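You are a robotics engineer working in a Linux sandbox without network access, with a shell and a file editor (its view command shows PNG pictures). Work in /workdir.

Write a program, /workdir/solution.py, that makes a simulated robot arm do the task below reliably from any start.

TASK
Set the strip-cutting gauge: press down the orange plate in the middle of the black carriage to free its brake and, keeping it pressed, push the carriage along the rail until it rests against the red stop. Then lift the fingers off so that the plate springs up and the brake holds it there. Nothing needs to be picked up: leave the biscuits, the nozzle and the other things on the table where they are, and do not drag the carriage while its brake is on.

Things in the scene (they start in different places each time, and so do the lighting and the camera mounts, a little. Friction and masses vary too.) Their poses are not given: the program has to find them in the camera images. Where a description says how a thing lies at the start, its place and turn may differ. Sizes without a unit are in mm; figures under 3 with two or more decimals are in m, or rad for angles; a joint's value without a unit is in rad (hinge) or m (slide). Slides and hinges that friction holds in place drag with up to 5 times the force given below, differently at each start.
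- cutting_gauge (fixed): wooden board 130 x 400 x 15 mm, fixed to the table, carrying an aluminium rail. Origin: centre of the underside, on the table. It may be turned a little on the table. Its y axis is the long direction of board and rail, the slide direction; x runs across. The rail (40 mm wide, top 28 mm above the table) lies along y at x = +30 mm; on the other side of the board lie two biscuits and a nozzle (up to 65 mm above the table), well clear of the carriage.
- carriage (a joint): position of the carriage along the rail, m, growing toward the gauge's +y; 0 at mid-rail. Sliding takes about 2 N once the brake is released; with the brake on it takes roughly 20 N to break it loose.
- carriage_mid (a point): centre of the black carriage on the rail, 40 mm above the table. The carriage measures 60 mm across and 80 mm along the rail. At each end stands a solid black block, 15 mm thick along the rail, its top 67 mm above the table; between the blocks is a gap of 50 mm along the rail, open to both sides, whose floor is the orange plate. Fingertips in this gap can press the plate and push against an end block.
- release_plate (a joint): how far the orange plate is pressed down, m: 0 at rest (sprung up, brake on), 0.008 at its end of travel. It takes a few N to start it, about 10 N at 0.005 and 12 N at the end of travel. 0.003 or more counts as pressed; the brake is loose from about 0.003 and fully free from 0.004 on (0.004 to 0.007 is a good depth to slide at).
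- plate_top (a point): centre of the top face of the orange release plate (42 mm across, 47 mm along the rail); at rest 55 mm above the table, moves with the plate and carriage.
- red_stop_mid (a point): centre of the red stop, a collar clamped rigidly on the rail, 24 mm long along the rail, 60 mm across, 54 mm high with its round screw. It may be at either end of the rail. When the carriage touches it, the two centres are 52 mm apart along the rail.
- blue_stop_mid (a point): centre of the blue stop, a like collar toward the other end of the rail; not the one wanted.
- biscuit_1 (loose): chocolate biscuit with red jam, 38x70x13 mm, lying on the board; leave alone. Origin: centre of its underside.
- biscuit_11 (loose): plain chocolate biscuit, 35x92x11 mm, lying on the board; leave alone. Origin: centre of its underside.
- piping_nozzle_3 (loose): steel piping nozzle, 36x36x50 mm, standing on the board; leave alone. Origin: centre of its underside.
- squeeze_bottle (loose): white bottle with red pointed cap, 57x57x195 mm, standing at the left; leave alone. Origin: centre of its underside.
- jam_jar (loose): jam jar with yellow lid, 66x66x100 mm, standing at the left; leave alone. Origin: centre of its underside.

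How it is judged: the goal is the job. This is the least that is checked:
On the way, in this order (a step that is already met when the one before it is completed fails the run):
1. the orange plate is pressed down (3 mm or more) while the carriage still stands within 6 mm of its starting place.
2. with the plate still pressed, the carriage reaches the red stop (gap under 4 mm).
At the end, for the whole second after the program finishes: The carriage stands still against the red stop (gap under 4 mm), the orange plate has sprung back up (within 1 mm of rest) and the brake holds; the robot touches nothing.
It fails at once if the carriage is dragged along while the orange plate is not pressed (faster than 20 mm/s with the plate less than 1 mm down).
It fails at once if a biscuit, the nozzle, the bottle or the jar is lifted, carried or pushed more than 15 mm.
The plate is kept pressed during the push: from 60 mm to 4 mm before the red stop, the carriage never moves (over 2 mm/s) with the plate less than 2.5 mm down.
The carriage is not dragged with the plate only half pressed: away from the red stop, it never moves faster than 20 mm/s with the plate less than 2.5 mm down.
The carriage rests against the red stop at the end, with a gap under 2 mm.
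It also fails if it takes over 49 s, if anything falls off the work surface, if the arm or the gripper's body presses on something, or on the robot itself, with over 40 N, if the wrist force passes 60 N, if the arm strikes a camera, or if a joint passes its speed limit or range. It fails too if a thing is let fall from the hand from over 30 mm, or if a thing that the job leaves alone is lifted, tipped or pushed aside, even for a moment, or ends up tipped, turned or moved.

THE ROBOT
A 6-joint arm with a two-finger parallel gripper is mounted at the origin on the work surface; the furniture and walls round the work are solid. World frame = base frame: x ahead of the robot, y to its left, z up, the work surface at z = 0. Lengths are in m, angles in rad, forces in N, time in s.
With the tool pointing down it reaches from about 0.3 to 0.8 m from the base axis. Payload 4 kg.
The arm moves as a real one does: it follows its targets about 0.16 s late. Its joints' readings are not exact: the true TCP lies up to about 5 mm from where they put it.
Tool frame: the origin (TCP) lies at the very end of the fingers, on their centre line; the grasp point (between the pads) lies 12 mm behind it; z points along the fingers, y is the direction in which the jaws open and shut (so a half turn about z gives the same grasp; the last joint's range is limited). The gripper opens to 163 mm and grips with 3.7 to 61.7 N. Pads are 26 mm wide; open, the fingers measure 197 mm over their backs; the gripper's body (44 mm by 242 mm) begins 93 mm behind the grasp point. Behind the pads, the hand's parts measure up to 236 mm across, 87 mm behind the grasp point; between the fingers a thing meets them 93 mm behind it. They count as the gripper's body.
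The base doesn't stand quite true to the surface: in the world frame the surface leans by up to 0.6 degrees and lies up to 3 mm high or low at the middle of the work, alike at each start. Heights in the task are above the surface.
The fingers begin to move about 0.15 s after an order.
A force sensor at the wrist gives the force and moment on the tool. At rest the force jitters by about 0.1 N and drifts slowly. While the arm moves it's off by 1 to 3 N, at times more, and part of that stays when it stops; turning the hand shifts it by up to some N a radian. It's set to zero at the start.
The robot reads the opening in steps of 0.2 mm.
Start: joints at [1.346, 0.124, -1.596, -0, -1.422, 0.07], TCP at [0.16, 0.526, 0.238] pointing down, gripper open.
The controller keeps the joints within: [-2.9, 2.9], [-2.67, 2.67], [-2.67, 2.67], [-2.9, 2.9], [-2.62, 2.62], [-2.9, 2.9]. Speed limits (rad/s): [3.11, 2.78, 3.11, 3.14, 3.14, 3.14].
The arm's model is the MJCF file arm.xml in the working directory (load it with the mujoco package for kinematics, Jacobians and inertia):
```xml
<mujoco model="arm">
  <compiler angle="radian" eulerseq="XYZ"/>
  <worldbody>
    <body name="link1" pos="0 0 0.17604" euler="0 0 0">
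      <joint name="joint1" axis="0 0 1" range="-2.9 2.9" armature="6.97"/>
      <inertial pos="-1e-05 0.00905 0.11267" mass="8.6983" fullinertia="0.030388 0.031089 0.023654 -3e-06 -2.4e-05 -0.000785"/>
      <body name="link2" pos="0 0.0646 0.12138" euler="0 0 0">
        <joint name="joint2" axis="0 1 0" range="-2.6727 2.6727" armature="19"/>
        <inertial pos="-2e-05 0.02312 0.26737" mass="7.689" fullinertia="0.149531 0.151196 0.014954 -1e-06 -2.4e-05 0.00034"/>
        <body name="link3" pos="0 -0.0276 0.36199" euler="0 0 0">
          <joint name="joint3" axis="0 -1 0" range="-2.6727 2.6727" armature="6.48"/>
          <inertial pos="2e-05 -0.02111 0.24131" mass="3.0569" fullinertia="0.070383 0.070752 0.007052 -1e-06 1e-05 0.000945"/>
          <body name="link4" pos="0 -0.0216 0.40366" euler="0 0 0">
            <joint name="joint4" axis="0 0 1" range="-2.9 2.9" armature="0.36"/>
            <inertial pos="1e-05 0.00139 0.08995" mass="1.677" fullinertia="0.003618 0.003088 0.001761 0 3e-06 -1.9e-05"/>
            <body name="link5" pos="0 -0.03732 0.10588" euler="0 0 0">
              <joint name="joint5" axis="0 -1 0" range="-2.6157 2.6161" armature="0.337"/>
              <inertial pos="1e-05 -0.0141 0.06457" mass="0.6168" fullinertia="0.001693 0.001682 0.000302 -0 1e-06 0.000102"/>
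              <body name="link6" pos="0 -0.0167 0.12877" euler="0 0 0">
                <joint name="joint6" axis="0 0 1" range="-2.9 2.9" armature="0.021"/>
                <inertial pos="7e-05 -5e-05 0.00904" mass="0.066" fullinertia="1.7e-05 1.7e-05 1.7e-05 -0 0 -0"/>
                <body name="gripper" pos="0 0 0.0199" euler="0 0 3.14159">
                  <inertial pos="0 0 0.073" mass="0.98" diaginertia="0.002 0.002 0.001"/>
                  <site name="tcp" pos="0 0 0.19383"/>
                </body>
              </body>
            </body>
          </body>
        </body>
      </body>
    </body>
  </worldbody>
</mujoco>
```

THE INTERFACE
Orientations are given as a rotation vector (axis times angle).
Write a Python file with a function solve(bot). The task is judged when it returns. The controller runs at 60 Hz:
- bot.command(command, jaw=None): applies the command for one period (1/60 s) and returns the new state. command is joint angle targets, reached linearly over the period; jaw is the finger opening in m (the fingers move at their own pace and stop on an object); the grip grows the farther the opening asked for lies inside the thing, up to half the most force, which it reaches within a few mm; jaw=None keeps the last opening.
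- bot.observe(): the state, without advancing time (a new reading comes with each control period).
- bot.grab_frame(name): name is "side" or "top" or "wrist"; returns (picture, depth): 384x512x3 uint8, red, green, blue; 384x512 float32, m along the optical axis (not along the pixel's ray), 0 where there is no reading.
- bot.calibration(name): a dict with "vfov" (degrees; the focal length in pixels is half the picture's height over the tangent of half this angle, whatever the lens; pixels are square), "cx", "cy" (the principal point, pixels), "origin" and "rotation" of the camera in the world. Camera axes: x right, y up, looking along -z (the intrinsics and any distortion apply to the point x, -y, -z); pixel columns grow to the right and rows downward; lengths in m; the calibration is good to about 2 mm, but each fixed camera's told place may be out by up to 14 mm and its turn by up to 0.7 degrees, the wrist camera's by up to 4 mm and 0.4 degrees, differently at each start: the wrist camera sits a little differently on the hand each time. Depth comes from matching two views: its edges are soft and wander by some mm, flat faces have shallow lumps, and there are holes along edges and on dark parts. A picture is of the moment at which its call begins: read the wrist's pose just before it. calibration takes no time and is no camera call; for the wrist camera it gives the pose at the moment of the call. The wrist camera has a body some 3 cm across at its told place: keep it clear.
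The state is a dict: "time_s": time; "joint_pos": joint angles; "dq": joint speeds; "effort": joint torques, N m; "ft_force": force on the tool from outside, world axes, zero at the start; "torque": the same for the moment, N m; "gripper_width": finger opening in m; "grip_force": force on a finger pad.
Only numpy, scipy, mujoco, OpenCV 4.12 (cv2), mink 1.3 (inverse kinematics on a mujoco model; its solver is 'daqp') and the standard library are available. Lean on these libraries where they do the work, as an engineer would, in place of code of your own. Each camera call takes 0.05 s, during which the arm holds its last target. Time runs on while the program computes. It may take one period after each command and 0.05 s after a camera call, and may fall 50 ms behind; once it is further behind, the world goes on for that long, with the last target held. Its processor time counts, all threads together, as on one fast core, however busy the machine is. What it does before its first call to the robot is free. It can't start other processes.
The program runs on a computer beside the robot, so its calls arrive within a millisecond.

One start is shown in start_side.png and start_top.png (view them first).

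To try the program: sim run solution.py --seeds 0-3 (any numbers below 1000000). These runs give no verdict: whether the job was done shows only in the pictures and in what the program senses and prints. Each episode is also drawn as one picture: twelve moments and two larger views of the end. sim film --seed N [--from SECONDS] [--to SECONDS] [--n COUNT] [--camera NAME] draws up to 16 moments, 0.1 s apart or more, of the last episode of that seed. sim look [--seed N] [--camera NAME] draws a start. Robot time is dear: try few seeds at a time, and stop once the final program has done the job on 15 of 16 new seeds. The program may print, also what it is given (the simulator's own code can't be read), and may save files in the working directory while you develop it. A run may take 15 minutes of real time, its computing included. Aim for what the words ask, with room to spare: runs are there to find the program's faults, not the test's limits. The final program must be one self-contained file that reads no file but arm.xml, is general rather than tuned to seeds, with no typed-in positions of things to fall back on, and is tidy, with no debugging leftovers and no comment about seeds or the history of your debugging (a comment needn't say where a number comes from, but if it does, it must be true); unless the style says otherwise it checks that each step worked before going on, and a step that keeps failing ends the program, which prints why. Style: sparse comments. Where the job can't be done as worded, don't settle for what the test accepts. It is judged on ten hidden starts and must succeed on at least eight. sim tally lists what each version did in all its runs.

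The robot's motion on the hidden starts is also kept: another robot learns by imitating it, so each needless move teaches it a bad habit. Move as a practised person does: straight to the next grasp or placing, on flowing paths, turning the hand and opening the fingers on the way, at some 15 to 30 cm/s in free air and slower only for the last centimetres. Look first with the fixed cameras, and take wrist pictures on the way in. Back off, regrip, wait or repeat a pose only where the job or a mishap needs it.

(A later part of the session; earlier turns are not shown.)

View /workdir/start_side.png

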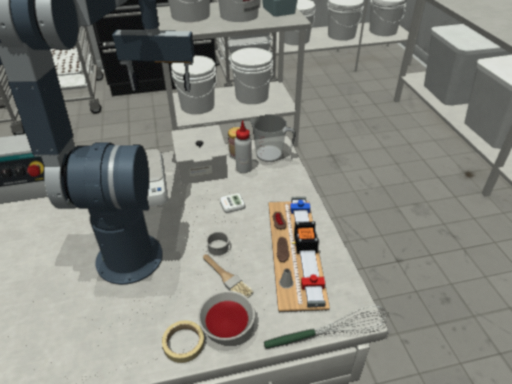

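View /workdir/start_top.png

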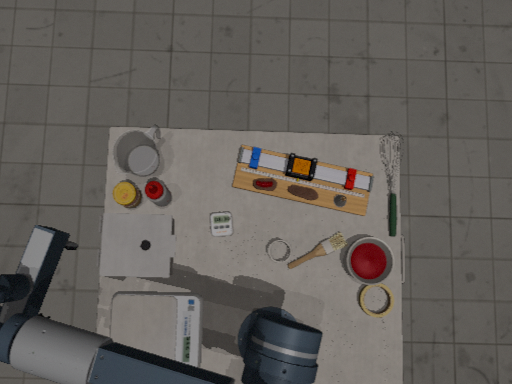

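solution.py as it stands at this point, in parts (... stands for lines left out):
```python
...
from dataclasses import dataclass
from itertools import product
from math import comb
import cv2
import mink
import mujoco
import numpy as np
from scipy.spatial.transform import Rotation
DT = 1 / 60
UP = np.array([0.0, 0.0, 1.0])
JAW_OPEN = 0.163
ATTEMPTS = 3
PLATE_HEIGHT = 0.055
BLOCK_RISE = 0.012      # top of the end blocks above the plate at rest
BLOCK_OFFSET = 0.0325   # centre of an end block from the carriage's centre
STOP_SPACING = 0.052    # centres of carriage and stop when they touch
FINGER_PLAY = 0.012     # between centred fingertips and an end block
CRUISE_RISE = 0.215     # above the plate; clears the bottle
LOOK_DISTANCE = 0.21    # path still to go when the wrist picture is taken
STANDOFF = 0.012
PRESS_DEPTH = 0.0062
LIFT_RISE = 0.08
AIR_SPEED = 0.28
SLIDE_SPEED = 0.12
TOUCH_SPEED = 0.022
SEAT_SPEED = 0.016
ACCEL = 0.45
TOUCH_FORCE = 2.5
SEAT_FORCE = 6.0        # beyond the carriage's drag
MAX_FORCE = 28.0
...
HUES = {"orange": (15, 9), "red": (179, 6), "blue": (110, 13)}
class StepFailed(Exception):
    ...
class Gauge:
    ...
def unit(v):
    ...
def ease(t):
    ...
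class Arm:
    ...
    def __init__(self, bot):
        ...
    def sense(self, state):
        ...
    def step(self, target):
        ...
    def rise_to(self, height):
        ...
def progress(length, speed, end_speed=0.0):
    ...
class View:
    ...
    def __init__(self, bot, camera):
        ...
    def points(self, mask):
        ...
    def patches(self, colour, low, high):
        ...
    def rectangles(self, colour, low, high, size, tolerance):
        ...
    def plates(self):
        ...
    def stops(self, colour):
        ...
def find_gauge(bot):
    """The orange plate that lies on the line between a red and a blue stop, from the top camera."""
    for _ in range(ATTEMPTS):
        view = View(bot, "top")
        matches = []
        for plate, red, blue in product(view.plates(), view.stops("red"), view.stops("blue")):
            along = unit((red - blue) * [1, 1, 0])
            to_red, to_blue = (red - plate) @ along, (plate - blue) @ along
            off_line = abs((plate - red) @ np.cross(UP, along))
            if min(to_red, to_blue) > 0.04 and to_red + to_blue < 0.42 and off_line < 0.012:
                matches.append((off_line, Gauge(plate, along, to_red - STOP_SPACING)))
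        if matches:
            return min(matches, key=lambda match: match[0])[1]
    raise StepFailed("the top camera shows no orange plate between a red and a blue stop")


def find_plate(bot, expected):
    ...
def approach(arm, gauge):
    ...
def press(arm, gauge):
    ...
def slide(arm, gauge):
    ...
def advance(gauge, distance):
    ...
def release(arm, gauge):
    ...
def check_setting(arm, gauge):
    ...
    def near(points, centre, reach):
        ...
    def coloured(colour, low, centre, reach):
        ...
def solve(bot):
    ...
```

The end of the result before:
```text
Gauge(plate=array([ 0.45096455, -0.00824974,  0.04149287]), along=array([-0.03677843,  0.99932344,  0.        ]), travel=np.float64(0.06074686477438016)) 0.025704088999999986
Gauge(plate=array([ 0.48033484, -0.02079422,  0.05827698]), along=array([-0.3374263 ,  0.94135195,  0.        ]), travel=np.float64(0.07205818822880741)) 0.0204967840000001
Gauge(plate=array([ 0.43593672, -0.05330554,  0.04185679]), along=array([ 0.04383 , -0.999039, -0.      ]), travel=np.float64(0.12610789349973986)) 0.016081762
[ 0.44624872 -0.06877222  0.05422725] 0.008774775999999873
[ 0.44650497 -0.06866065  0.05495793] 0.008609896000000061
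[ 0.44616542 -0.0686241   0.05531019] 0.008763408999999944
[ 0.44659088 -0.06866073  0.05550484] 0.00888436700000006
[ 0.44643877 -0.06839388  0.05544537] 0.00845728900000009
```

```bash
cd /workdir; python - <<'E'
s=open('solution.py').read()
s=s.replace("matches.append((off_line, Gauge(plate, along, to_red - STOP_SPACING)))","matches.append((off_line, Gauge(np.append(plate[:2], PLATE_HEIGHT), along, to_red - STOP_SPACING)))")
open('solution.py','w').write(s)
E
cat > plot.py <<'E'
import pickle,glob,sys,numpy as np,mujoco
np.set_printoptions(precision=1,suppress=True,linewidth=200,floatmode='fixed')
m=mujoco.MjModel.from_xml_path('arm.xml');dd=mujoco.MjData(m)
def fk(q):
    dd.qpos[:]=q;mujoco.mj_kinematics(m,dd);return dd.site_xpos[0].copy()
log,fr=pickle.load(open(sorted(glob.glob('data/r_*'))[int(sys.argv[1])],'rb'))
k=int(sys.argv[2])
for i,(f,q,s) in enumerate(log):
    if i%(15 if f=='approach' else k)==0: print(f"{f:9s}{s['time_s']:.2f}",fk(q)*1e3,fk(s['joint_pos'])*1e3,s['ft_force'],round(s['gripper_width'],3))
E
cat solution.py wrap.txt > dbg.py; sim run dbg.py --seeds 1; python plot.py -1 3
```

```text
seed 1: ran (21.62 s)
  peaks (forces smoothed over 0.04 s; joint_speed as a share of its limit): {'wrist_N': 23.51, 'joint_speed': 0.31}
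  printed:
    stop felt after 138.8 mm (seen at 126.1 mm), drag 7.1 N
    attempt 1 failed: gap to the stop 3.8 mm, plate -0.4 mm down
    stop felt after 12.0 mm (seen at 3.8 mm), drag 10.0 N
    attempt 2 failed: gap to the stop 4.3 mm, plate -0.4 mm down
    stop felt after 0.8 mm (seen at 4.3 mm), drag 10.0 N
    attempt 3 failed: gap to the stop 3.9 mm, plate -0.3 mm down
    giving up: the gauge could not be set
seed 1 drawn, picture: /workdir/pics/film_4_1.png
1 run
approach 0.07 [159.7 525.7 237.7] [159.7 525.8 237.7] [ 0.0  0.0 -0.0] 0.163
approach 0.32 [166.9 510.5 239.3] [160.5 522.2 237.5] [-0.3  0.8  0.4] 0.163
approach 0.57 [186.2 470.1 243.4] [173.6 496.4 240.7] [0.4 1.2 0.8] 0.163
approach 0.82 [215.3 409.0 248.9] [198.0 447.1 246.0] [-0.2  0.8 -0.6] 0.163
approach 1.07 [245.4 346.0 253.6] [227.9 384.6 251.7] [-0.9  0.0  0.1] 0.163
approach 1.32 [275.5 282.9 257.4] [258.1 321.6 256.0] [0.1 0.0 1.0] 0.163
approach 1.57 [305.6 219.7 260.3] [288.2 258.6 259.4] [-0.1  0.7 -0.4] 0.163
approach 1.82 [335.8 156.6 261.8] [318.5 195.5 261.7] [0.4 1.1 0.6] 0.163
approach 2.07 [365.9  93.4 260.9] [347.5 131.7 261.9] [0.0 0.6 0.1] 0.163
approach 2.32 [395.9  30.5 254.8] [375.6  68.2 258.7] [1.1 0.6 0.6] 0.163
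approach 2.62 [425.1 -29.9 230.7] [407.0   2.1 246.5] [0.5 1.0 1.5] 0.163
approach 2.87 [441.8 -61.9 168.1] [434.1 -46.1 210.4] [0.9 0.3 0.6] 0.122
approach 3.12 [445.9 -68.8 106.7] [444.1 -66.1 143.8] [ 0.9 -0.4 -0.1] 0.073
approach 3.37 [446.0 -68.9  72.9] [445.3 -69.2  92.7] [-0.3  0.1 -0.9] 0.024
press    3.52 [446.0 -68.9  66.8] [445.5 -69.3  75.7] [-0.6  0.3 -0.4] 0.002
press    3.57 [446.0 -68.9  65.7] [445.6 -69.3  72.3] [-0.2  0.2 -1.1] 0.001
press    3.62 [446.0 -68.9  64.6] [445.8 -69.3  69.9] [ 0.4  0.2 -0.8] 0.001
press    3.67 [446.0 -68.9  63.5] [446.1 -69.3  68.3] [-0.0  0.4 -0.4] 0.001
press    3.72 [446.0 -68.9  62.4] [446.4 -69.3  67.1] [ 0.3  0.3 -0.2] 0.001
press    3.77 [446.0 -68.9  61.3] [446.6 -69.4  66.0] [ 0.3  0.6 -0.3] 0.001
press    3.82 [446.0 -68.9  60.2] [446.7 -69.4  64.9] [ 0.5  0.4 -0.3] 0.001
press    3.87 [446.0 -68.9  59.1] [446.6 -69.4  63.6] [ 0.0  0.4 -0.3] 0.001
press    3.92 [446.0 -68.9  58.0] [446.5 -69.3  62.3] [-0.2  0.5 -0.2] 0.001
press    3.97 [446.0 -68.9  56.9] [446.4 -69.3  60.9] [ 0.1  0.4 -0.5] 0.001
press    4.02 [446.0 -68.9  55.8] [446.2 -69.3  59.6] [-0.0  0.4 -0.2] 0.001
press    4.07 [446.0 -68.9  54.7] [446.1 -69.3  58.3] [ 0.3  0.6 -0.0] 0.001
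press    4.12 [446.0 -68.9  53.6] [446.1 -69.3  57.1] [0.4 0.3 0.1] 0.001
press    4.17 [446.0 -68.9  52.5] [446.0 -69.3  55.9] [ 0.1  0.3 -0.1] 0.001
press    4.22 [446.0 -68.9  51.4] [446.0 -69.3  54.8] [ 0.2  0.0 -0.1] 0.001
press    4.27 [446.0 -68.9  50.3] [446.1 -69.3  53.7] [-0.1  0.7  4.5] 0.001
press    4.32 [446.0 -68.9  49.2] [446.1 -69.3  52.8] [-0.7  1.0  6.2] 0.001
press    4.37 [446.0 -68.9  48.1] [446.2 -69.3  51.9] [-1.8  1.4  8.2] 0.001
press    4.42 [446.0 -68.9  47.4] [446.3 -69.3  51.0] [-2.5  1.6  9.1] 0.001
press    4.47 [446.0 -68.9  47.2] [446.2 -69.3  50.0] [-1.8  1.9  9.1] 0.001
press    4.52 [446.0 -68.9  47.1] [446.3 -69.3  49.1] [-2.3  2.0 10.0] 0.001
press    4.57 [446.0 -68.9  46.9] [446.3 -69.3  48.5] [-1.1  2.1  9.5] 0.001
slide    4.62 [446.0 -69.1  46.9] [446.3 -69.3  48.1] [-2.2  2.1  9.9] 0.001
slide    4.67 [446.0 -70.0  46.9] [446.3 -69.3  47.8] [-2.4  2.0 10.1] 0.001
slide    4.72 [446.1 -71.6  46.9] [446.3 -69.3  47.7] [-2.6  2.1 10.3] 0.001
slide    4.77 [446.2 -73.9  46.9] [446.3 -69.3  47.6] [-2.5  2.2 10.5] 0.001
slide    4.82 [446.3 -76.8  46.9] [446.3 -69.7  47.4] [-1.4  8.2 10.7] 0.001
slide    4.87 [446.4 -80.4  46.9] [446.2 -70.8  47.2] [ 0.5  7.6 11.1] 0.001
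slide    4.92 [446.6 -84.7  46.9] [446.2 -72.7  46.7] [4.0 7.9 9.9] 0.001
slide    4.97 [446.9 -89.6  46.9] [446.3 -75.4  46.4] [ 4.6  7.3 10.1] 0.001
slide    5.02 [447.2 -95.2  46.9] [446.4 -78.9  46.3] [ 4.9  7.7 10.6] 0.001
slide    5.07 [ 447.5 -101.2   46.9] [446.7 -83.1  46.3] [ 2.9  7.9 10.3] 0.001
slide    5.12 [ 447.8 -107.2   46.9] [447.0 -88.0  46.3] [ 1.9  7.9 10.5] 0.001
slide    5.17 [ 448.1 -113.2   46.9] [447.2 -93.4  46.2] [ 1.4  7.7 10.8] 0.001
slide    5.22 [ 448.4 -119.2   46.9] [447.5 -99.1  46.0] [ 1.3  8.3 10.6] 0.001
slide    5.27 [ 448.6 -125.2   46.9] [ 447.8 -105.0   45.9] [ 0.8  7.9 10.3] 0.001
slide    5.32 [ 448.9 -131.2   46.9] [ 448.0 -110.9   45.8] [-0.3  7.6 11.4] 0.001
slide    5.37 [ 449.1 -137.2   46.9] [ 448.3 -116.9   45.8] [ 0.4  7.5 10.9] 0.001
slide    5.42 [ 449.4 -143.2   46.9] [ 448.6 -122.9   45.7] [ 0.5  7.5 10.3] 0.001
slide    5.47 [ 449.7 -149.2   46.9] [ 448.8 -128.9   45.7] [ 0.4  7.7 10.9] 0.001
slide    5.52 [ 449.9 -155.2   46.9] [ 449.1 -134.9   45.7] [ 0.5  7.9 11.5] 0.001
slide    5.57 [ 450.2 -161.1   46.9] [ 449.4 -140.9   45.7] [ 1.8  8.1 11.3] 0.001
slide    5.62 [ 450.5 -166.8   46.9] [ 449.6 -146.8   45.7] [ 0.4  8.2 10.6] 0.001
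slide    5.67 [ 450.7 -171.9   46.9] [ 449.9 -152.8   45.7] [ 0.9  7.3 10.6] 0.001
slide    5.72 [ 450.9 -176.4   46.9] [ 450.1 -158.6   45.7] [ 0.2  7.5 10.0] 0.001
slide    5.77 [ 451.0 -180.3   46.9] [ 450.4 -164.1   45.7] [ 0.6  7.7 10.6] 0.001
slide    5.82 [ 451.2 -183.7   46.9] [ 450.6 -169.1   45.6] [ 0.4  7.4 10.3] 0.001
slide    5.87 [ 451.3 -186.4   46.9] [ 450.8 -173.6   45.6] [ 1.0  7.2 10.8] 0.001
slide    5.92 [ 451.4 -188.6   46.9] [ 451.0 -177.6   45.5] [ 0.4  7.5 10.5] 0.001
slide    5.97 [ 451.5 -190.2   46.9] [ 451.1 -181.0   45.5] [ 0.2  7.0 10.5] 0.001
slide    6.02 [ 451.5 -191.2   46.9] [ 451.2 -183.8   45.5] [ 0.9  7.4 10.7] 0.001
slide    6.07 [ 451.6 -192.0   46.9] [ 451.3 -186.0   45.5] [ 1.3  6.7 11.1] 0.001
slide    6.12 [ 451.6 -192.8   46.9] [ 451.4 -187.6   45.5] [ 1.0  7.2 10.6] 0.001
slide    6.17 [ 451.6 -193.6   46.9] [ 451.4 -188.9   45.5] [ 1.0  6.9 10.6] 0.001
slide    6.22 [ 451.7 -194.4   46.9] [ 451.5 -189.9   45.5] [ 0.9  7.4 10.8] 0.001
slide    6.27 [ 451.7 -195.2   46.9] [ 451.5 -190.7   45.6] [ 0.9  7.3 10.7] 0.001
slide    6.32 [ 451.7 -196.0   46.9] [ 451.6 -191.5   45.6] [ 0.8  7.2 10.2] 0.001
slide    6.37 [ 451.8 -196.8   46.9] [ 451.6 -192.3   45.6] [ 0.8  7.2 10.1] 0.001
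slide    6.42 [ 451.8 -197.6   46.9] [ 451.6 -193.1   45.6] [ 1.0  7.3 10.6] 0.001
slide    6.47 [ 451.8 -198.4   46.9] [ 451.7 -193.9   45.6] [ 1.1  7.2 10.2] 0.001
slide    6.52 [ 451.9 -199.2   46.9] [ 451.7 -194.7   45.6] [ 1.1  7.0 10.4] 0.001
slide    6.57 [ 451.9 -200.0   46.9] [ 451.8 -195.5   45.6] [ 1.1  7.4 10.3] 0.001
slide    6.62 [ 451.9 -200.8   46.9] [ 451.8 -196.3   45.6] [ 1.1  7.3 10.2] 0.001
slide    6.67 [ 452.0 -201.6   46.9] [ 451.7 -197.0   45.6] [ 1.4  9.8 10.8] 0.001
slide    6.72 [ 452.0 -202.4   46.9] [ 451.7 -197.7   45.6] [ 0.9  9.6 10.7] 0.001
slide    6.77 [ 452.1 -203.2   46.9] [ 451.7 -198.4   45.5] [ 0.9  9.8 10.8] 0.001
slide    6.82 [ 452.1 -204.0   46.9] [ 451.7 -199.2   45.5] [ 0.9 10.1 10.3] 0.001
slide    6.87 [ 452.1 -204.8   46.9] [ 451.6 -199.9   45.5] [ 0.9 10.3 10.6] 0.001
slide    6.92 [ 452.2 -205.6   46.9] [ 451.6 -200.7   45.5] [ 0.3 10.2 10.5] 0.001
slide    6.97 [ 452.2 -206.4   46.9] [ 451.6 -201.5   45.4] [ 0.4 10.2 11.0] 0.001
slide    7.02 [ 452.2 -207.2   46.9] [ 451.6 -202.3   45.4] [ 0.6 10.0 10.8] 0.001
slide    7.07 [ 452.3 -208.0   46.9] [ 451.6 -203.1   45.4] [ 0.5  9.8 10.7] 0.001
slide    7.12 [ 452.3 -208.8   46.9] [ 451.7 -203.9   45.4] [-0.1 10.3 10.9] 0.001
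slide    7.17 [ 452.3 -209.6   46.9] [ 451.7 -204.7   45.4] [-0.0 10.2 10.7] 0.001
slide    7.22 [ 452.4 -210.4   46.9] [ 451.7 -205.4   45.4] [ 0.1 10.1 10.7] 0.001
slide    7.27 [ 452.4 -211.2   46.9] [ 451.7 -206.2   45.4] [ 0.0  9.7 10.8] 0.001
slide    7.32 [ 452.4 -212.0   46.9] [ 451.7 -207.0   45.4] [-0.2  9.8 10.9] 0.001
slide    7.37 [ 452.5 -212.8   46.9] [ 451.7 -207.8   45.4] [-0.3  9.8 11.1] 0.001
rise_to  7.42 [ 452.3 -209.5   47.2] [ 451.7 -208.0   45.3] [ 0.1 15.4 15.4] 0.001
rise_to  7.47 [ 452.3 -209.5   48.7] [ 451.7 -208.0   45.4] [-0.3 14.9 13.1] 0.001
rise_to  7.52 [ 452.3 -209.5   51.4] [ 451.7 -208.0   45.4] [ 0.7 14.4 11.9] 0.001
rise_to  7.57 [ 452.3 -209.5   55.1] [ 451.6 -208.0   45.5] [ 3.0 11.9  7.9] 0.001
rise_to  7.62 [ 452.3 -209.5   60.0] [ 451.5 -207.9   46.3] [5.1 7.9 6.9] 0.001
rise_to  7.67 [ 452.3 -209.5   66.0] [ 451.4 -207.9   48.3] [6.2 4.3 7.0] 0.001
rise_to  7.72 [ 452.3 -209.5   73.1] [ 451.2 -207.9   51.8] [4.2 1.5 4.4] 0.001
rise_to  7.77 [ 452.3 -209.5   81.4] [ 450.1 -207.5   56.2] [ 0.2 -0.3  0.1] 0.001
rise_to  7.82 [ 452.3 -209.5   90.7] [ 449.1 -207.2   62.0] [-0.8  0.6  0.3] 0.001
rise_to  7.87 [ 452.3 -209.5  100.4] [ 449.2 -207.4   69.5] [-0.5  0.4 -1.0] 0.001
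rise_to  7.92 [ 452.3 -209.5  108.9] [ 449.9 -207.7   78.5] [-0.6 -0.2  0.2] 0.001
rise_to  7.97 [ 452.3 -209.5  116.3] [ 450.7 -208.0   88.0] [0.8 0.7 0.2] 0.001
rise_to  8.02 [ 452.3 -209.5  122.5] [ 451.4 -208.2   97.5] [-0.1  1.0  1.0] 0.001
rise_to  8.07 [ 452.3 -209.5  127.5] [ 452.0 -208.4  106.2] [-0.6  1.4  0.3] 0.001
rise_to  8.12 [ 452.3 -209.5  131.4] [ 452.3 -208.5  113.8] [0.4 0.6 0.5] 0.001
rise_to  8.17 [ 452.3 -209.5  134.0] [ 452.4 -208.7  120.3] [ 0.5 -0.1  0.3] 0.001
rise_to  8.22 [ 452.3 -209.5  135.5] [ 452.5 -208.9  125.5] [ 0.3  0.8 -0.3] 0.001
release  8.27 [ 452.3 -209.5  135.6] [ 452.7 -209.0  129.5] [-0.1  0.2  0.4] 0.001
rise_to  8.37 [ 452.7 -209.0  130.9] [ 452.7 -209.1  133.6] [-0.0  0.1  0.6] 0.001
rise_to  8.42 [ 452.7 -209.0  132.4] [ 452.7 -209.1  133.9] [ 0.1  0.2 -0.0] 0.001
rise_to  8.47 [ 452.7 -209.0  134.6] [ 452.7 -209.1  133.9] [ 0.2  0.2 -0.1] 0.001
rise_to  8.52 [ 452.7 -209.0  135.6] [ 452.7 -209.1  133.9] [0.1 0.2 0.1] 0.001
rise_to  8.57 [ 452.7 -209.0  136.3] [ 452.7 -209.1  133.9] [ 0.1  0.2 -0.0] 0.001
rise_to  8.62 [ 452.7 -209.0  138.2] [ 452.5 -209.0  133.9] [ 0.2  0.4 -0.3] 0.001
rise_to  8.67 [ 452.7 -209.0  141.2] [ 451.9 -208.8  134.1] [-0.1  0.4 -0.3] 0.001
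rise_to  8.72 [ 452.7 -209.0  145.3] [ 451.5 -208.6  134.9] [ 0.0  0.2 -0.7] 0.005
rise_to  8.77 [ 452.7 -209.0  150.6] [ 451.3 -208.6  136.8] [ 0.5  0.3 -0.7] 0.013
rise_to  8.82 [ 452.7 -209.0  156.9] [ 451.3 -208.7  140.0] [ 0.2 -0.2 -0.6] 0.022
rise_to  8.87 [ 452.7 -209.0  164.4] [ 451.5 -208.8  144.6] [-0.2 -0.2 -0.7] 0.032
rise_to  8.92 [ 452.7 -209.0  173.1] [ 451.8 -208.9  150.5] [-0.7  0.5 -0.9] 0.041
rise_to  8.97 [ 452.7 -209.0  182.8] [ 452.0 -209.0  157.4] [ 0.0 -0.2 -0.7] 0.051
rise_to  9.02 [ 452.7 -209.0  193.7] [ 452.3 -209.1  165.5] [-0.1 -0.4 -1.2] 0.061
rise_to  9.07 [ 452.7 -209.0  205.7] [ 452.4 -209.1  174.4] [ 0.3  0.1 -0.7] 0.071
rise_to  9.12 [ 452.7 -209.0  217.4] [ 452.5 -209.1  184.2] [-0.0  0.2 -0.1] 0.08
rise_to  9.17 [ 452.7 -209.0  228.0] [ 452.5 -209.1  195.0] [ 0.1  0.3 -0.5] 0.09
rise_to  9.22 [ 452.7 -209.0  237.4] [ 452.7 -209.2  206.4] [0.5 0.3 0.5] 0.1
rise_to  9.27 [ 452.7 -209.0  245.6] [ 453.1 -209.4  217.7] [ 0.2  0.6 -0.1] 0.11
rise_to  9.32 [ 452.7 -209.0  252.7] [ 453.5 -209.5  228.4] [0.4 0.3 0.0] 0.12
rise_to  9.37 [ 452.7 -209.0  258.7] [ 453.7 -209.6  238.0] [ 0.1 -0.4  0.5] 0.13
rise_to  9.42 [ 452.7 -209.0  263.5] [ 453.8 -209.6  246.4] [-0.0  0.6  0.1] 0.14
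rise_to  9.47 [ 452.7 -209.0  267.1] [ 453.8 -209.6  253.5] [-0.1  0.6  0.2] 0.15
rise_to  9.52 [ 452.7 -209.0  269.5] [ 453.7 -209.6  259.2] [-0.1  0.4  0.5] 0.158
rise_to  9.57 [ 452.7 -209.0  270.6] [ 453.5 -209.5  263.6] [0.3 0.5 0.8] 0.161
approach 9.72 [ 452.5 -206.4  270.6] [ 452.9 -209.3  269.4] [0.4 0.3 0.3] 0.163
approach 9.97 [ 451.7 -196.4  249.5] [ 452.6 -201.8  268.4] [-0.1  0.4  0.4] 0.142
approach 10.22 [ 451.9 -195.7  194.8] [ 451.9 -196.0  231.9] [ 0.5 -0.4  1.5] 0.093
approach 10.47 [ 452.2 -196.3  126.5] [ 452.3 -195.9  168.5] [ 0.4 -0.1  0.1] 0.043
approach 10.72 [ 452.3 -196.4   81.6] [ 451.3 -195.6  106.8] [-0.2 -0.2 -0.1] 0.002
press    10.97 [ 452.3 -196.4   65.6] [ 451.6 -195.6   73.3] [0.2 0.4 0.2] 0.001
press    11.02 [ 452.3 -196.4   64.5] [ 451.8 -195.7   70.2] [ 0.1  0.2 -0.3] 0.001
press    11.07 [ 452.3 -196.4   63.4] [ 452.1 -195.8   68.1] [-0.2  0.4 -0.0] 0.001
press    11.12 [ 452.3 -196.4   62.3] [ 452.4 -195.9   66.7] [ 0.3  0.2 -0.1] 0.001
press    11.17 [ 452.3 -196.4   61.2] [ 452.8 -196.1   65.6] [ 0.3  0.0 -0.0] 0.001
press    11.22 [ 452.3 -196.4   60.1] [ 453.0 -196.1   64.6] [0.2 0.3 0.3] 0.001
press    11.27 [ 452.3 -196.4   59.0] [ 453.1 -196.2   63.5] [ 0.3  0.1 -0.0] 0.001
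press    11.32 [ 452.3 -196.4   57.9] [ 453.0 -196.2   62.3] [0.3 0.8 0.2] 0.001
press    11.37 [ 452.3 -196.4   56.8] [ 452.9 -196.1   61.0] [0.5 0.4 0.3] 0.001
press    11.42 [ 452.3 -196.4   55.7] [ 452.8 -196.1   59.7] [ 0.5  0.3 -0.2] 0.001
press    11.47 [ 452.3 -196.4   54.6] [ 452.7 -196.0   58.4] [ 0.6  0.1 -0.2] 0.001
press    11.52 [ 452.3 -196.4   53.5] [ 452.6 -196.0   57.1] [ 0.4 -0.1 -0.1] 0.001
press    11.57 [ 452.3 -196.4   52.4] [ 452.5 -196.0   55.9] [ 0.2  0.2 -0.2] 0.001
press    11.62 [ 452.3 -196.4   51.3] [ 452.5 -196.0   54.7] [-0.2  0.2 -0.2] 0.001
press    11.67 [ 452.3 -196.4   50.2] [ 452.5 -196.0   53.6] [-0.0 -0.2 -0.2] 0.001
press    11.72 [ 452.3 -196.4   49.1] [ 452.5 -196.0   52.6] [-0.4  0.6  5.1] 0.001
press    11.77 [ 452.3 -196.4   48.0] [ 452.6 -196.0   51.7] [-1.3  1.7  6.8] 0.001
press    11.82 [ 452.3 -196.4   46.9] [ 452.7 -196.0   50.8] [-1.9  2.2  8.2] 0.001
press    11.87 [ 452.3 -196.4   46.5] [ 452.7 -196.0   49.9] [-1.6  2.4  9.1] 0.001
press    11.92 [ 452.3 -196.4   46.3] [ 452.7 -196.0   48.9] [-2.3  2.8 10.1] 0.001
press    11.97 [ 452.3 -196.4   46.2] [ 452.7 -196.0   48.1] [-1.5  2.6  9.8] 0.001
press    12.02 [ 452.3 -196.4   46.0] [ 452.7 -196.0   47.5] [-1.3  2.6 10.2] 0.001
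slide    12.07 [ 452.3 -196.8   46.0] [ 452.7 -196.0   47.2] [-2.0  2.6 10.6] 0.001
slide    12.12 [ 452.3 -197.6   46.0] [ 452.7 -196.0   47.0] [-1.0  2.8  9.7] 0.001
slide    12.17 [ 452.3 -198.4   46.0] [ 452.8 -196.1   46.9] [-1.5  3.8  9.6] 0.001
slide    12.22 [ 452.4 -199.2   46.0] [ 452.7 -196.2   46.7] [ 0.6  7.4 10.0] 0.001
slide    12.27 [ 452.4 -200.0   46.0] [ 452.5 -196.5   46.4] [ 2.0  9.4 10.1] 0.001
slide    12.32 [ 452.5 -200.8   46.0] [ 452.4 -197.0   46.0] [ 3.1  9.4 10.7] 0.001
slide    12.37 [ 452.6 -201.6   46.0] [ 452.1 -197.5   45.6] [ 4.1  9.6 11.2] 0.001
slide    12.42 [ 452.6 -202.4   46.0] [ 451.9 -198.1   45.3] [ 4.4  8.1 10.6] 0.001
slide    12.47 [ 452.7 -203.2   46.0] [ 451.9 -198.8   45.2] [ 2.8 13.5 14.8] 0.001
slide    12.52 [ 452.8 -204.0   46.1] [ 451.9 -199.5   45.1] [ 0.2 13.8 15.6] 0.001
slide    12.57 [ 452.8 -204.8   46.2] [ 452.0 -200.2   45.1] [-0.2 14.9 16.6] 0.001
slide    12.62 [ 452.9 -205.6   46.3] [ 452.1 -201.0   45.1] [-0.4 15.2 16.8] 0.001
slide    12.67 [ 452.9 -206.4   46.5] [ 452.1 -201.7   45.1] [-0.3 13.9 15.5] 0.001
slide    12.72 [ 452.9 -207.2   46.5] [ 452.1 -202.6   45.1] [-0.5 12.1 13.9] 0.001
slide    12.77 [ 453.0 -208.0   46.6] [ 452.2 -203.5   45.1] [-0.4 11.1 12.6] 0.001
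slide    12.82 [ 453.0 -208.8   46.6] [ 452.2 -204.3   45.2] [ 0.2 10.7 11.5] 0.001
slide    12.87 [ 453.0 -209.6   46.6] [ 452.2 -205.2   45.2] [ 0.3 10.3 10.9] 0.001
slide    12.92 [ 453.1 -210.4   46.6] [ 452.2 -206.0   45.1] [ 0.4 10.2 11.2] 0.001
slide    12.97 [ 453.1 -211.2   46.6] [ 452.2 -206.8   45.1] [ 0.2 10.2 11.0] 0.001
slide    13.02 [ 453.1 -212.0   46.6] [ 452.2 -207.6   45.1] [ 0.0  9.7 11.0] 0.001
rise_to  13.07 [ 453.0 -209.3   46.7] [ 452.2 -208.0   45.1] [ 1.7 19.5 15.0] 0.001
rise_to  13.12 [ 453.0 -209.3   47.8] [ 452.2 -208.0   45.1] [ 0.7 19.4 14.5] 0.001
rise_to  13.17 [ 453.0 -209.3   50.1] [ 452.2 -208.0   45.1] [ 1.1 18.4 12.8] 0.001
rise_to  13.22 [ 453.0 -209.3   53.4] [ 452.2 -208.0   45.2] [ 4.6 16.3  9.4] 0.001
rise_to  13.27 [ 453.0 -209.3   57.9] [ 452.0 -207.9   45.6] [ 6.4 11.6  4.8] 0.001
rise_to  13.32 [ 453.0 -209.3   63.6] [ 451.8 -207.9   47.1] [6.6 7.4 6.1] 0.001
rise_to  13.37 [ 453.0 -209.3   70.3] [ 451.7 -207.9   50.1] [6.1 4.9 5.7] 0.001
rise_to  13.42 [ 453.0 -209.3   78.2] [ 451.1 -207.8   54.3] [ 0.3 -0.2 -0.9] 0.001
rise_to  13.47 [ 453.0 -209.3   87.2] [ 449.9 -207.7   59.6] [-0.4 -0.4 -0.6] 0.001
rise_to  13.52 [ 453.0 -209.3   97.0] [ 449.6 -207.6   66.5] [-0.0  0.2 -1.2] 0.001
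rise_to  13.57 [ 453.0 -209.3  105.8] [ 450.2 -207.8   75.0] [ 0.1 -0.1  0.1] 0.001
rise_to  13.62 [ 453.0 -209.3  113.5] [ 451.0 -208.1   84.4] [-0.1 -0.1 -0.3] 0.001
rise_to  13.67 [ 453.0 -209.3  120.0] [ 451.7 -208.4   94.0] [ 1.1  0.4 -0.1] 0.001
rise_to  13.72 [ 453.0 -209.3  125.4] [ 452.3 -208.6  102.9] [-0.1 -0.0 -0.2] 0.001
rise_to  13.77 [ 453.0 -209.3  129.6] [ 452.7 -208.7  110.8] [0.9 0.0 0.3] 0.001
rise_to  13.82 [ 453.0 -209.3  132.6] [ 452.9 -208.8  117.6] [ 0.9 -0.6 -0.3] 0.001
rise_to  13.87 [ 453.0 -209.3  134.4] [ 453.1 -208.9  123.2] [0.6 0.2 0.2] 0.001
release  13.92 [ 453.0 -209.3  134.7] [ 453.2 -209.0  127.6] [0.0 0.2 0.6] 0.001
rise_to  14.02 [ 453.3 -209.1  130.0] [ 453.4 -209.1  132.5] [ 0.4 -0.0  0.1] 0.001
rise_to  14.07 [ 453.3 -209.1  131.1] [ 453.3 -209.1  133.1] [0.4 0.1 0.7] 0.001
rise_to  14.12 [ 453.3 -209.1  133.2] [ 453.3 -209.1  133.1] [0.5 0.1 0.2] 0.001
rise_to  14.17 [ 453.3 -209.1  134.6] [ 453.3 -209.1  133.1] [0.5 0.2 0.3] 0.001
rise_to  14.22 [ 453.3 -209.1  135.1] [ 453.3 -209.1  133.1] [ 0.3  0.3 -0.1] 0.001
rise_to  14.27 [ 453.3 -209.1  136.6] [ 453.2 -209.1  133.1] [0.4 0.1 0.0] 0.001
rise_to  14.32 [ 453.3 -209.1  139.2] [ 452.6 -208.9  133.2] [ 0.0  0.3 -0.2] 0.001
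rise_to  14.37 [ 453.3 -209.1  143.0] [ 452.2 -208.7  133.7] [-0.1  0.2 -0.4] 0.003
rise_to  14.42 [ 453.3 -209.1  147.9] [ 451.9 -208.6  135.2] [-0.0  0.3 -0.9] 0.01
rise_to  14.47 [ 453.3 -209.1  153.9] [ 451.9 -208.6  138.0] [ 0.0  1.1 -0.9] 0.019
rise_to  14.52 [ 453.3 -209.1  161.0] [ 452.1 -208.7  142.2] [-0.2  0.7 -0.7] 0.028
rise_to  14.57 [ 453.3 -209.1  169.2] [ 452.3 -208.8  147.6] [-0.1  0.6 -1.0] 0.038
rise_to  14.62 [ 453.3 -209.1  178.6] [ 452.6 -208.9  154.2] [ 0.3  0.7 -0.6] 0.048
rise_to  14.67 [ 453.3 -209.1  189.1] [ 452.8 -208.9  161.9] [ 0.6  0.2 -0.4] 0.057
rise_to  14.72 [ 453.3 -209.1  200.7] [ 453.0 -209.0  170.5] [ 0.0  0.1 -0.3] 0.067
rise_to  14.77 [ 453.3 -209.1  212.8] [ 453.1 -209.0  180.0] [ 0.6  0.5 -1.0] 0.077
rise_to  14.82 [ 453.3 -209.1  223.7] [ 453.1 -209.0  190.5] [ 0.2  0.1 -0.6] 0.087
rise_to  14.87 [ 453.3 -209.1  233.5] [ 453.3 -209.1  201.7] [ 0.0 -0.3  0.6] 0.097
rise_to  14.92 [ 453.3 -209.1  242.2] [ 453.6 -209.2  213.2] [0.3 0.4 0.2] 0.107
rise_to  14.97 [ 453.3 -209.1  249.7] [ 454.0 -209.4  224.1] [ 0.0 -0.3  0.7] 0.117
rise_to  15.02 [ 453.3 -209.1  256.0] [ 454.3 -209.5  234.1] [ 0.1 -0.5  0.7] 0.127
rise_to  15.07 [ 453.3 -209.1  261.2] [ 454.4 -209.5  243.0] [0.4 0.2 1.0] 0.136
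rise_to  15.12 [ 453.3 -209.1  265.2] [ 454.5 -209.5  250.5] [-0.2  0.2  0.4] 0.146
rise_to  15.17 [ 453.3 -209.1  268.0] [ 454.4 -209.5  256.7] [0.1 0.0 0.3] 0.156
rise_to  15.22 [ 453.3 -209.1  269.5] [ 454.2 -209.5  261.5] [-0.2  0.2 -0.1] 0.161
approach 15.32 [ 453.3 -208.7  269.7] [ 453.9 -209.3  267.2] [ 0.3  0.5 -0.1] 0.163
approach 15.57 [ 452.6 -201.3  255.1] [ 452.9 -206.9  269.2] [-0.2  0.3  0.6] 0.145
approach 15.82 [ 452.4 -199.1  208.2] [ 452.5 -201.0  240.4] [-0.1  0.3 -0.4] 0.096
approach 16.07 [ 452.4 -196.8  140.1] [ 452.8 -198.7  183.2] [-0.4 -0.4 -1.0] 0.047
approach 16.32 [ 452.4 -196.2   88.9] [ 451.4 -196.5  117.9] [ 0.8  0.8 -0.1] 0.003
approach 16.57 [ 452.4 -196.2   66.8] [ 451.2 -196.2   77.9] [-0.3  0.2 -0.9] 0.001
press    16.62 [ 452.4 -196.2   66.0] [ 451.4 -196.2   73.5] [ 0.6  0.2 -0.5] 0.001
press    16.67 [ 452.4 -196.2   64.9] [ 451.6 -196.2   70.3] [ 0.1 -0.1 -0.3] 0.001
press    16.72 [ 452.4 -196.2   63.8] [ 451.9 -196.2   68.2] [ 0.0  0.4 -0.3] 0.001
press    16.77 [ 452.4 -196.2   62.7] [ 452.3 -196.3   66.9] [ 0.2  0.1 -0.1] 0.001
press    16.82 [ 452.4 -196.2   61.6] [ 452.7 -196.4   65.9] [ 0.1  0.4 -0.1] 0.001
press    16.87 [ 452.4 -196.2   60.5] [ 453.0 -196.5   65.0] [ 0.4  0.3 -0.2] 0.001
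press    16.92 [ 452.4 -196.2   59.4] [ 453.1 -196.5   63.9] [0.5 0.2 0.2] 0.001
press    16.97 [ 452.4 -196.2   58.3] [ 453.0 -196.4   62.7] [ 0.1 -0.1  0.5] 0.001
press    17.02 [ 452.4 -196.2   57.2] [ 452.9 -196.4   61.4] [0.3 0.2 0.1] 0.001
press    17.07 [ 452.4 -196.2   56.1] [ 452.8 -196.3   60.0] [-0.1  0.3 -0.1] 0.001
press    17.12 [ 452.4 -196.2   55.0] [ 452.6 -196.3   58.7] [ 0.3  0.3 -0.2] 0.001
press    17.17 [ 452.4 -196.2   53.9] [ 452.6 -196.3   57.4] [0.3 0.5 0.1] 0.001
press    17.22 [ 452.4 -196.2   52.8] [ 452.5 -196.2   56.2] [ 0.2  0.4 -0.2] 0.001
press    17.27 [ 452.4 -196.2   51.7] [ 452.5 -196.2   55.1] [ 0.2 -0.0 -0.2] 0.001
press    17.32 [ 452.4 -196.2   50.6] [ 452.5 -196.2   53.9] [ 0.4  0.1 -0.3] 0.001
press    17.37 [ 452.4 -196.2   49.5] [ 452.5 -196.2   52.9] [-0.1  0.7  4.2] 0.001
press    17.42 [ 452.4 -196.2   48.4] [ 452.6 -196.3   52.0] [-1.0  1.5  6.2] 0.001
press    17.47 [ 452.4 -196.2   47.3] [ 452.6 -196.3   51.1] [-0.7  1.9  7.6] 0.001
press    17.52 [ 452.4 -196.2   46.5] [ 452.6 -196.3   50.2] [-2.2  2.4  9.1] 0.001
press    17.57 [ 452.4 -196.2   46.3] [ 452.7 -196.3   49.2] [-2.6  2.9  9.6] 0.001
press    17.62 [ 452.4 -196.2   46.2] [ 452.6 -196.3   48.3] [-0.8  2.8  9.3] 0.001
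press    17.67 [ 452.4 -196.2   46.0] [ 452.7 -196.3   47.6] [-2.0  2.9 10.0] 0.001
slide    17.72 [ 452.4 -196.4   46.0] [ 452.6 -196.3   47.2] [-1.9  3.1 10.4] 0.001
slide    17.77 [ 452.5 -197.2   46.0] [ 452.6 -196.3   47.0] [-2.5  3.0 10.8] 0.001
slide    17.82 [ 452.5 -198.0   46.0] [ 452.7 -196.3   46.9] [-1.8  3.5  9.5] 0.001
slide    17.87 [ 452.5 -198.8   46.0] [ 452.7 -196.3   46.7] [-1.2  3.4 10.0] 0.001
slide    17.92 [ 452.5 -199.6   46.0] [ 452.7 -196.3   46.5] [-0.9  3.0 10.2] 0.001
slide    17.97 [ 452.6 -200.4   46.0] [ 452.6 -196.3   46.1] [-0.5  2.4 10.7] 0.001
slide    18.02 [ 452.6 -201.2   46.0] [ 452.5 -196.4   45.7] [ 0.9  4.4 11.3] 0.001
slide    18.07 [ 452.7 -202.0   46.0] [ 452.4 -196.6   45.3] [ 4.8  9.1 10.3] 0.001
slide    18.12 [ 452.8 -202.8   46.0] [ 452.5 -197.0   45.2] [ 3.8 15.3 16.1] 0.001
rise_to  18.17 [ 452.6 -198.9   46.4] [ 452.7 -197.3   45.1] [-0.2 15.5 16.1] 0.001
rise_to  18.22 [ 452.6 -198.9   47.9] [ 452.7 -197.5   45.1] [-0.7 15.0 17.4] 0.001
rise_to  18.27 [ 452.6 -198.9   50.6] [ 452.7 -197.5   45.1] [ 0.3 14.5 16.8] 0.001
rise_to  18.32 [ 452.6 -198.9   54.3] [ 452.5 -197.5   45.3] [2.1 8.5 9.5] 0.001
rise_to  18.37 [ 452.6 -198.9   59.2] [ 452.4 -197.5   46.2] [4.8 7.0 8.5] 0.001
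rise_to  18.42 [ 452.6 -198.9   65.2] [ 452.2 -197.4   48.1] [5.7 3.8 7.9] 0.001
rise_to  18.47 [ 452.6 -198.9   72.3] [ 452.0 -197.4   51.4] [4.8 0.9 5.3] 0.001
rise_to  18.52 [ 452.6 -198.9   80.6] [ 450.8 -197.0   55.7] [ 0.0  0.5 -0.3] 0.001
rise_to  18.57 [ 452.6 -198.9   89.9] [ 449.5 -196.6   61.3] [-0.9 -0.1 -0.6] 0.001
rise_to  18.62 [ 452.6 -198.9   99.6] [ 449.5 -196.6   68.7] [ 0.0  0.6 -0.7] 0.001
rise_to  18.67 [ 452.6 -198.9  108.1] [ 450.2 -196.8   77.5] [ 0.5 -0.1 -0.4] 0.001
rise_to  18.72 [ 452.6 -198.9  115.4] [ 451.0 -197.1   87.1] [ 0.2 -0.7  0.1] 0.001
rise_to  18.77 [ 452.6 -198.9  121.6] [ 451.7 -197.3   96.5] [-0.1  0.7  0.6] 0.001
rise_to  18.82 [ 452.6 -198.9  126.7] [ 452.3 -197.5  105.2] [ 0.1 -0.3  0.5] 0.001
rise_to  18.87 [ 452.6 -198.9  130.5] [ 452.6 -197.6  112.8] [0.2 0.2 1.2] 0.001
rise_to  18.92 [ 452.6 -198.9  133.2] [ 452.8 -197.7  119.3] [0.2 0.1 0.5] 0.001
rise_to  18.97 [ 452.6 -198.9  134.6] [ 452.9 -197.7  124.6] [0.1 0.4 0.3] 0.001
release  19.02 [ 452.6 -198.9  134.7] [ 453.1 -197.8  128.6] [0.0 0.2 0.5] 0.001
rise_to  19.12 [ 453.2 -197.8  130.7] [ 453.2 -197.9  132.7] [0.1 0.1 0.1] 0.001
rise_to  19.17 [ 453.2 -197.8  131.8] [ 453.1 -197.9  133.2] [ 0.3 -0.1  0.4] 0.001
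rise_to  19.22 [ 453.2 -197.8  133.8] [ 453.1 -197.9  133.2] [0.4 0.1 0.2] 0.001
rise_to  19.27 [ 453.2 -197.8  134.7] [ 453.0 -197.9  133.2] [0.3 0.0 0.0] 0.001
rise_to  19.32 [ 453.2 -197.8  135.5] [ 453.0 -197.9  133.2] [ 0.4  0.2 -0.1] 0.001
rise_to  19.37 [ 453.2 -197.8  137.3] [ 452.8 -197.9  133.2] [ 0.4 -0.1 -0.2] 0.001
rise_to  19.42 [ 453.2 -197.8  140.3] [ 452.3 -197.8  133.4] [ 0.3  0.2 -0.4] 0.001
rise_to  19.47 [ 453.2 -197.8  144.5] [ 451.9 -197.6  134.3] [ 0.1 -0.0 -0.5] 0.005
rise_to  19.52 [ 453.2 -197.8  149.7] [ 451.8 -197.6  136.2] [ 0.1  0.4 -0.6] 0.013
rise_to  19.57 [ 453.2 -197.8  156.1] [ 451.9 -197.6  139.4] [ 0.2  0.2 -0.9] 0.022
rise_to  19.62 [ 453.2 -197.8  163.6] [ 452.0 -197.7  144.0] [-0.3  0.3 -0.4] 0.032
rise_to  19.67 [ 453.2 -197.8  172.2] [ 452.3 -197.8  149.8] [-0.8 -0.1 -0.4] 0.041
rise_to  19.72 [ 453.2 -197.8  182.0] [ 452.5 -197.9  156.7] [-0.3  0.0 -0.3] 0.051
rise_to  19.77 [ 453.2 -197.8  192.8] [ 452.8 -197.9  164.7] [ 0.9 -0.4 -0.4] 0.061
rise_to  19.82 [ 453.2 -197.8  204.8] [ 452.9 -198.0  173.6] [ 1.0 -0.3 -0.4] 0.071
rise_to  19.87 [ 453.2 -197.8  216.5] [ 452.9 -198.0  183.4] [ 0.4  0.0 -0.6] 0.08
rise_to  19.92 [ 453.2 -197.8  227.1] [ 453.0 -198.0  194.2] [ 0.1 -0.1 -0.1] 0.09
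rise_to  19.97 [ 453.2 -197.8  236.5] [ 453.2 -198.1  205.6] [0.3 0.5 0.1] 0.1
rise_to  20.02 [ 453.2 -197.8  244.8] [ 453.6 -198.2  216.9] [-0.2  0.3 -0.3] 0.11
rise_to  20.07 [ 453.2 -197.8  251.9] [ 454.0 -198.3  227.6] [-0.8 -0.2  0.8] 0.12
rise_to  20.12 [ 453.2 -197.8  257.8] [ 454.2 -198.4  237.2] [-0.4  0.7  0.5] 0.13
rise_to  20.17 [ 453.2 -197.8  262.6] [ 454.3 -198.5  245.6] [0.2 0.5 0.9] 0.14
rise_to  20.22 [ 453.2 -197.8  266.2] [ 454.3 -198.5  252.7] [-0.2  1.0  0.8] 0.15
rise_to  20.27 [ 453.2 -197.8  268.6] [ 454.2 -198.4  258.4] [1.0 0.8 0.3] 0.158
rise_to  20.32 [ 453.2 -197.8  269.7] [ 454.0 -198.4  262.8] [0.1 0.1 0.2] 0.161
```

View /workdir/pics/film_4_1.png

```bash
cd /workdir; cat > an4.py <<'E'
import pickle,glob,sys,numpy as np,cv2,solution as S
np.set_printoptions(precision=4,suppress=True,linewidth=200)
class B:
    def __init__(s,fr): s.fr=fr
    def calibration(s,n): return s.fr[3]
    def grab_frame(s,n): return s.fr[1:3]
log,fr=pickle.load(open(sorted(glob.glob('data/r_*'))[0],'rb'))
for f in fr:
    v=S.View(B(f),f[0]); print(f[0],v.plates(),v.stops('red'),v.stops('blue'))
v=S.View(B(fr[2]),'wrist')
z=cv2.applyColorMap(np.clip((v.height-.02)/.055*255,0,255).astype('u1'),cv2.COLORMAP_JET)
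cr=lambda a:cv2.resize(a[150:310,170:300],None,fx=4,fy=4,interpolation=cv2.INTER_CUBIC)
cv2.imwrite('pics/m.png',np.hstack([cr(fr[2][1][...,::-1]),cr(z),cr(fr[3][1][...,::-1])]))
E
python an4.py
```

View /workdir/pics/m.png

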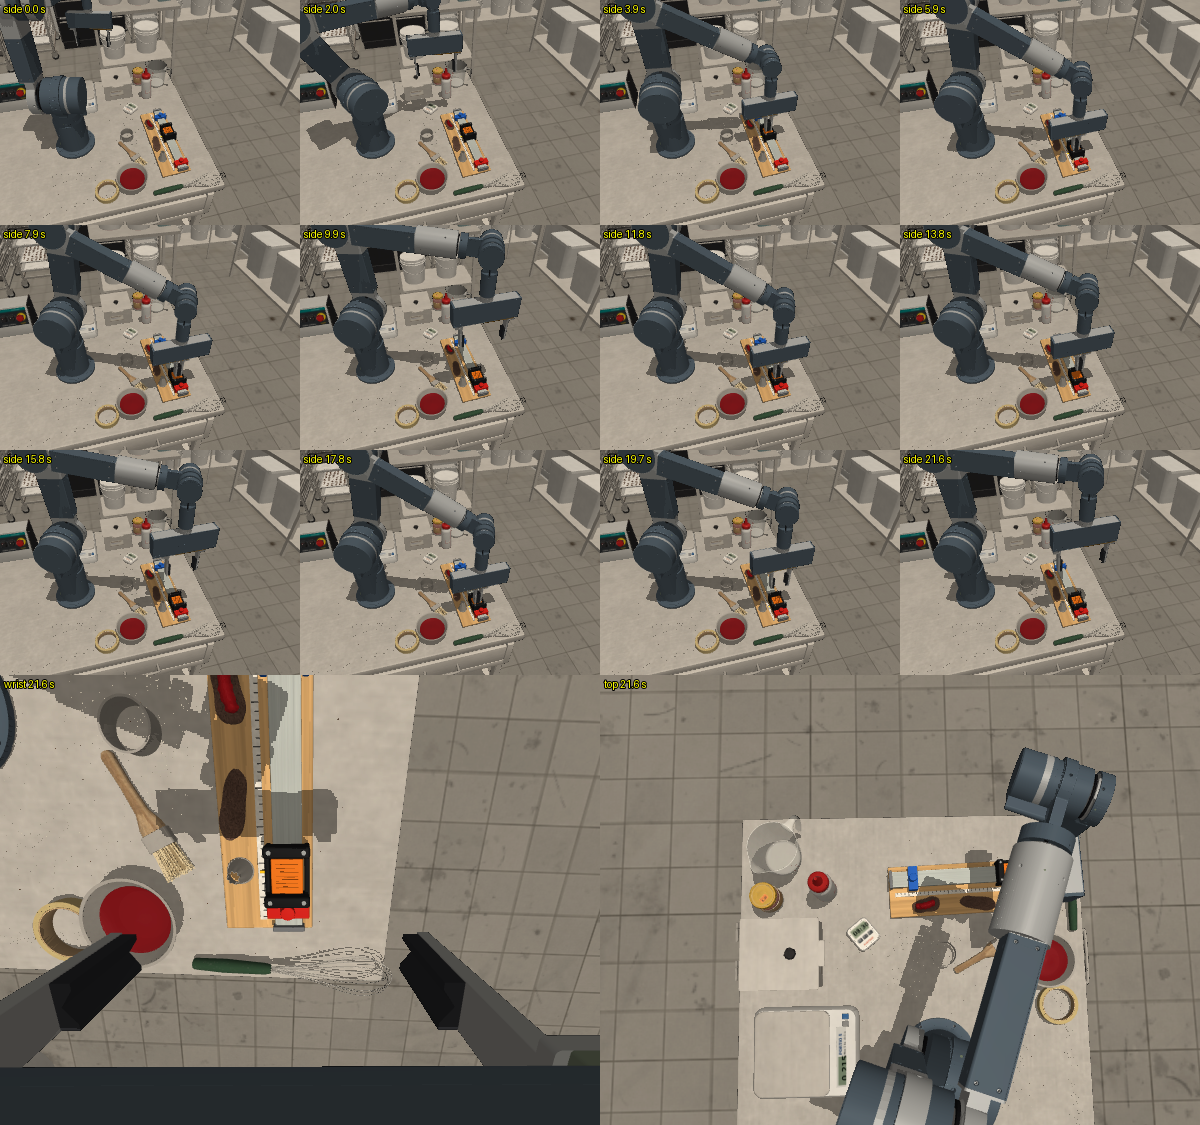

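```text
top [array([ 0.4359, -0.0533,  0.0419])] [array([ 0.4438, -0.2312,  0.0217]), array([0.3636, 0.0395, 0.0159])] [array([0.4306, 0.0709, 0.0255])]
wrist [array([ 0.446 , -0.0689,  0.0556])] [array([0.3736, 0.0248, 0.0304]), array([ 0.4563, -0.2395,  0.0391])] [array([0.4399, 0.0562, 0.0419])]
wrist [array([ 0.4527, -0.1956,  0.0546])] [] []
wrist [array([ 0.4523, -0.1964,  0.0547])] [array([ 0.455 , -0.2489,  0.0447])] []
wrist [array([ 0.4528, -0.1956,  0.0545])] [] []
wrist [array([ 0.4524, -0.1962,  0.0547])] [array([ 0.4547, -0.2497,  0.0427])] []
wrist [array([ 0.4529, -0.1947,  0.0546])] [] []
```

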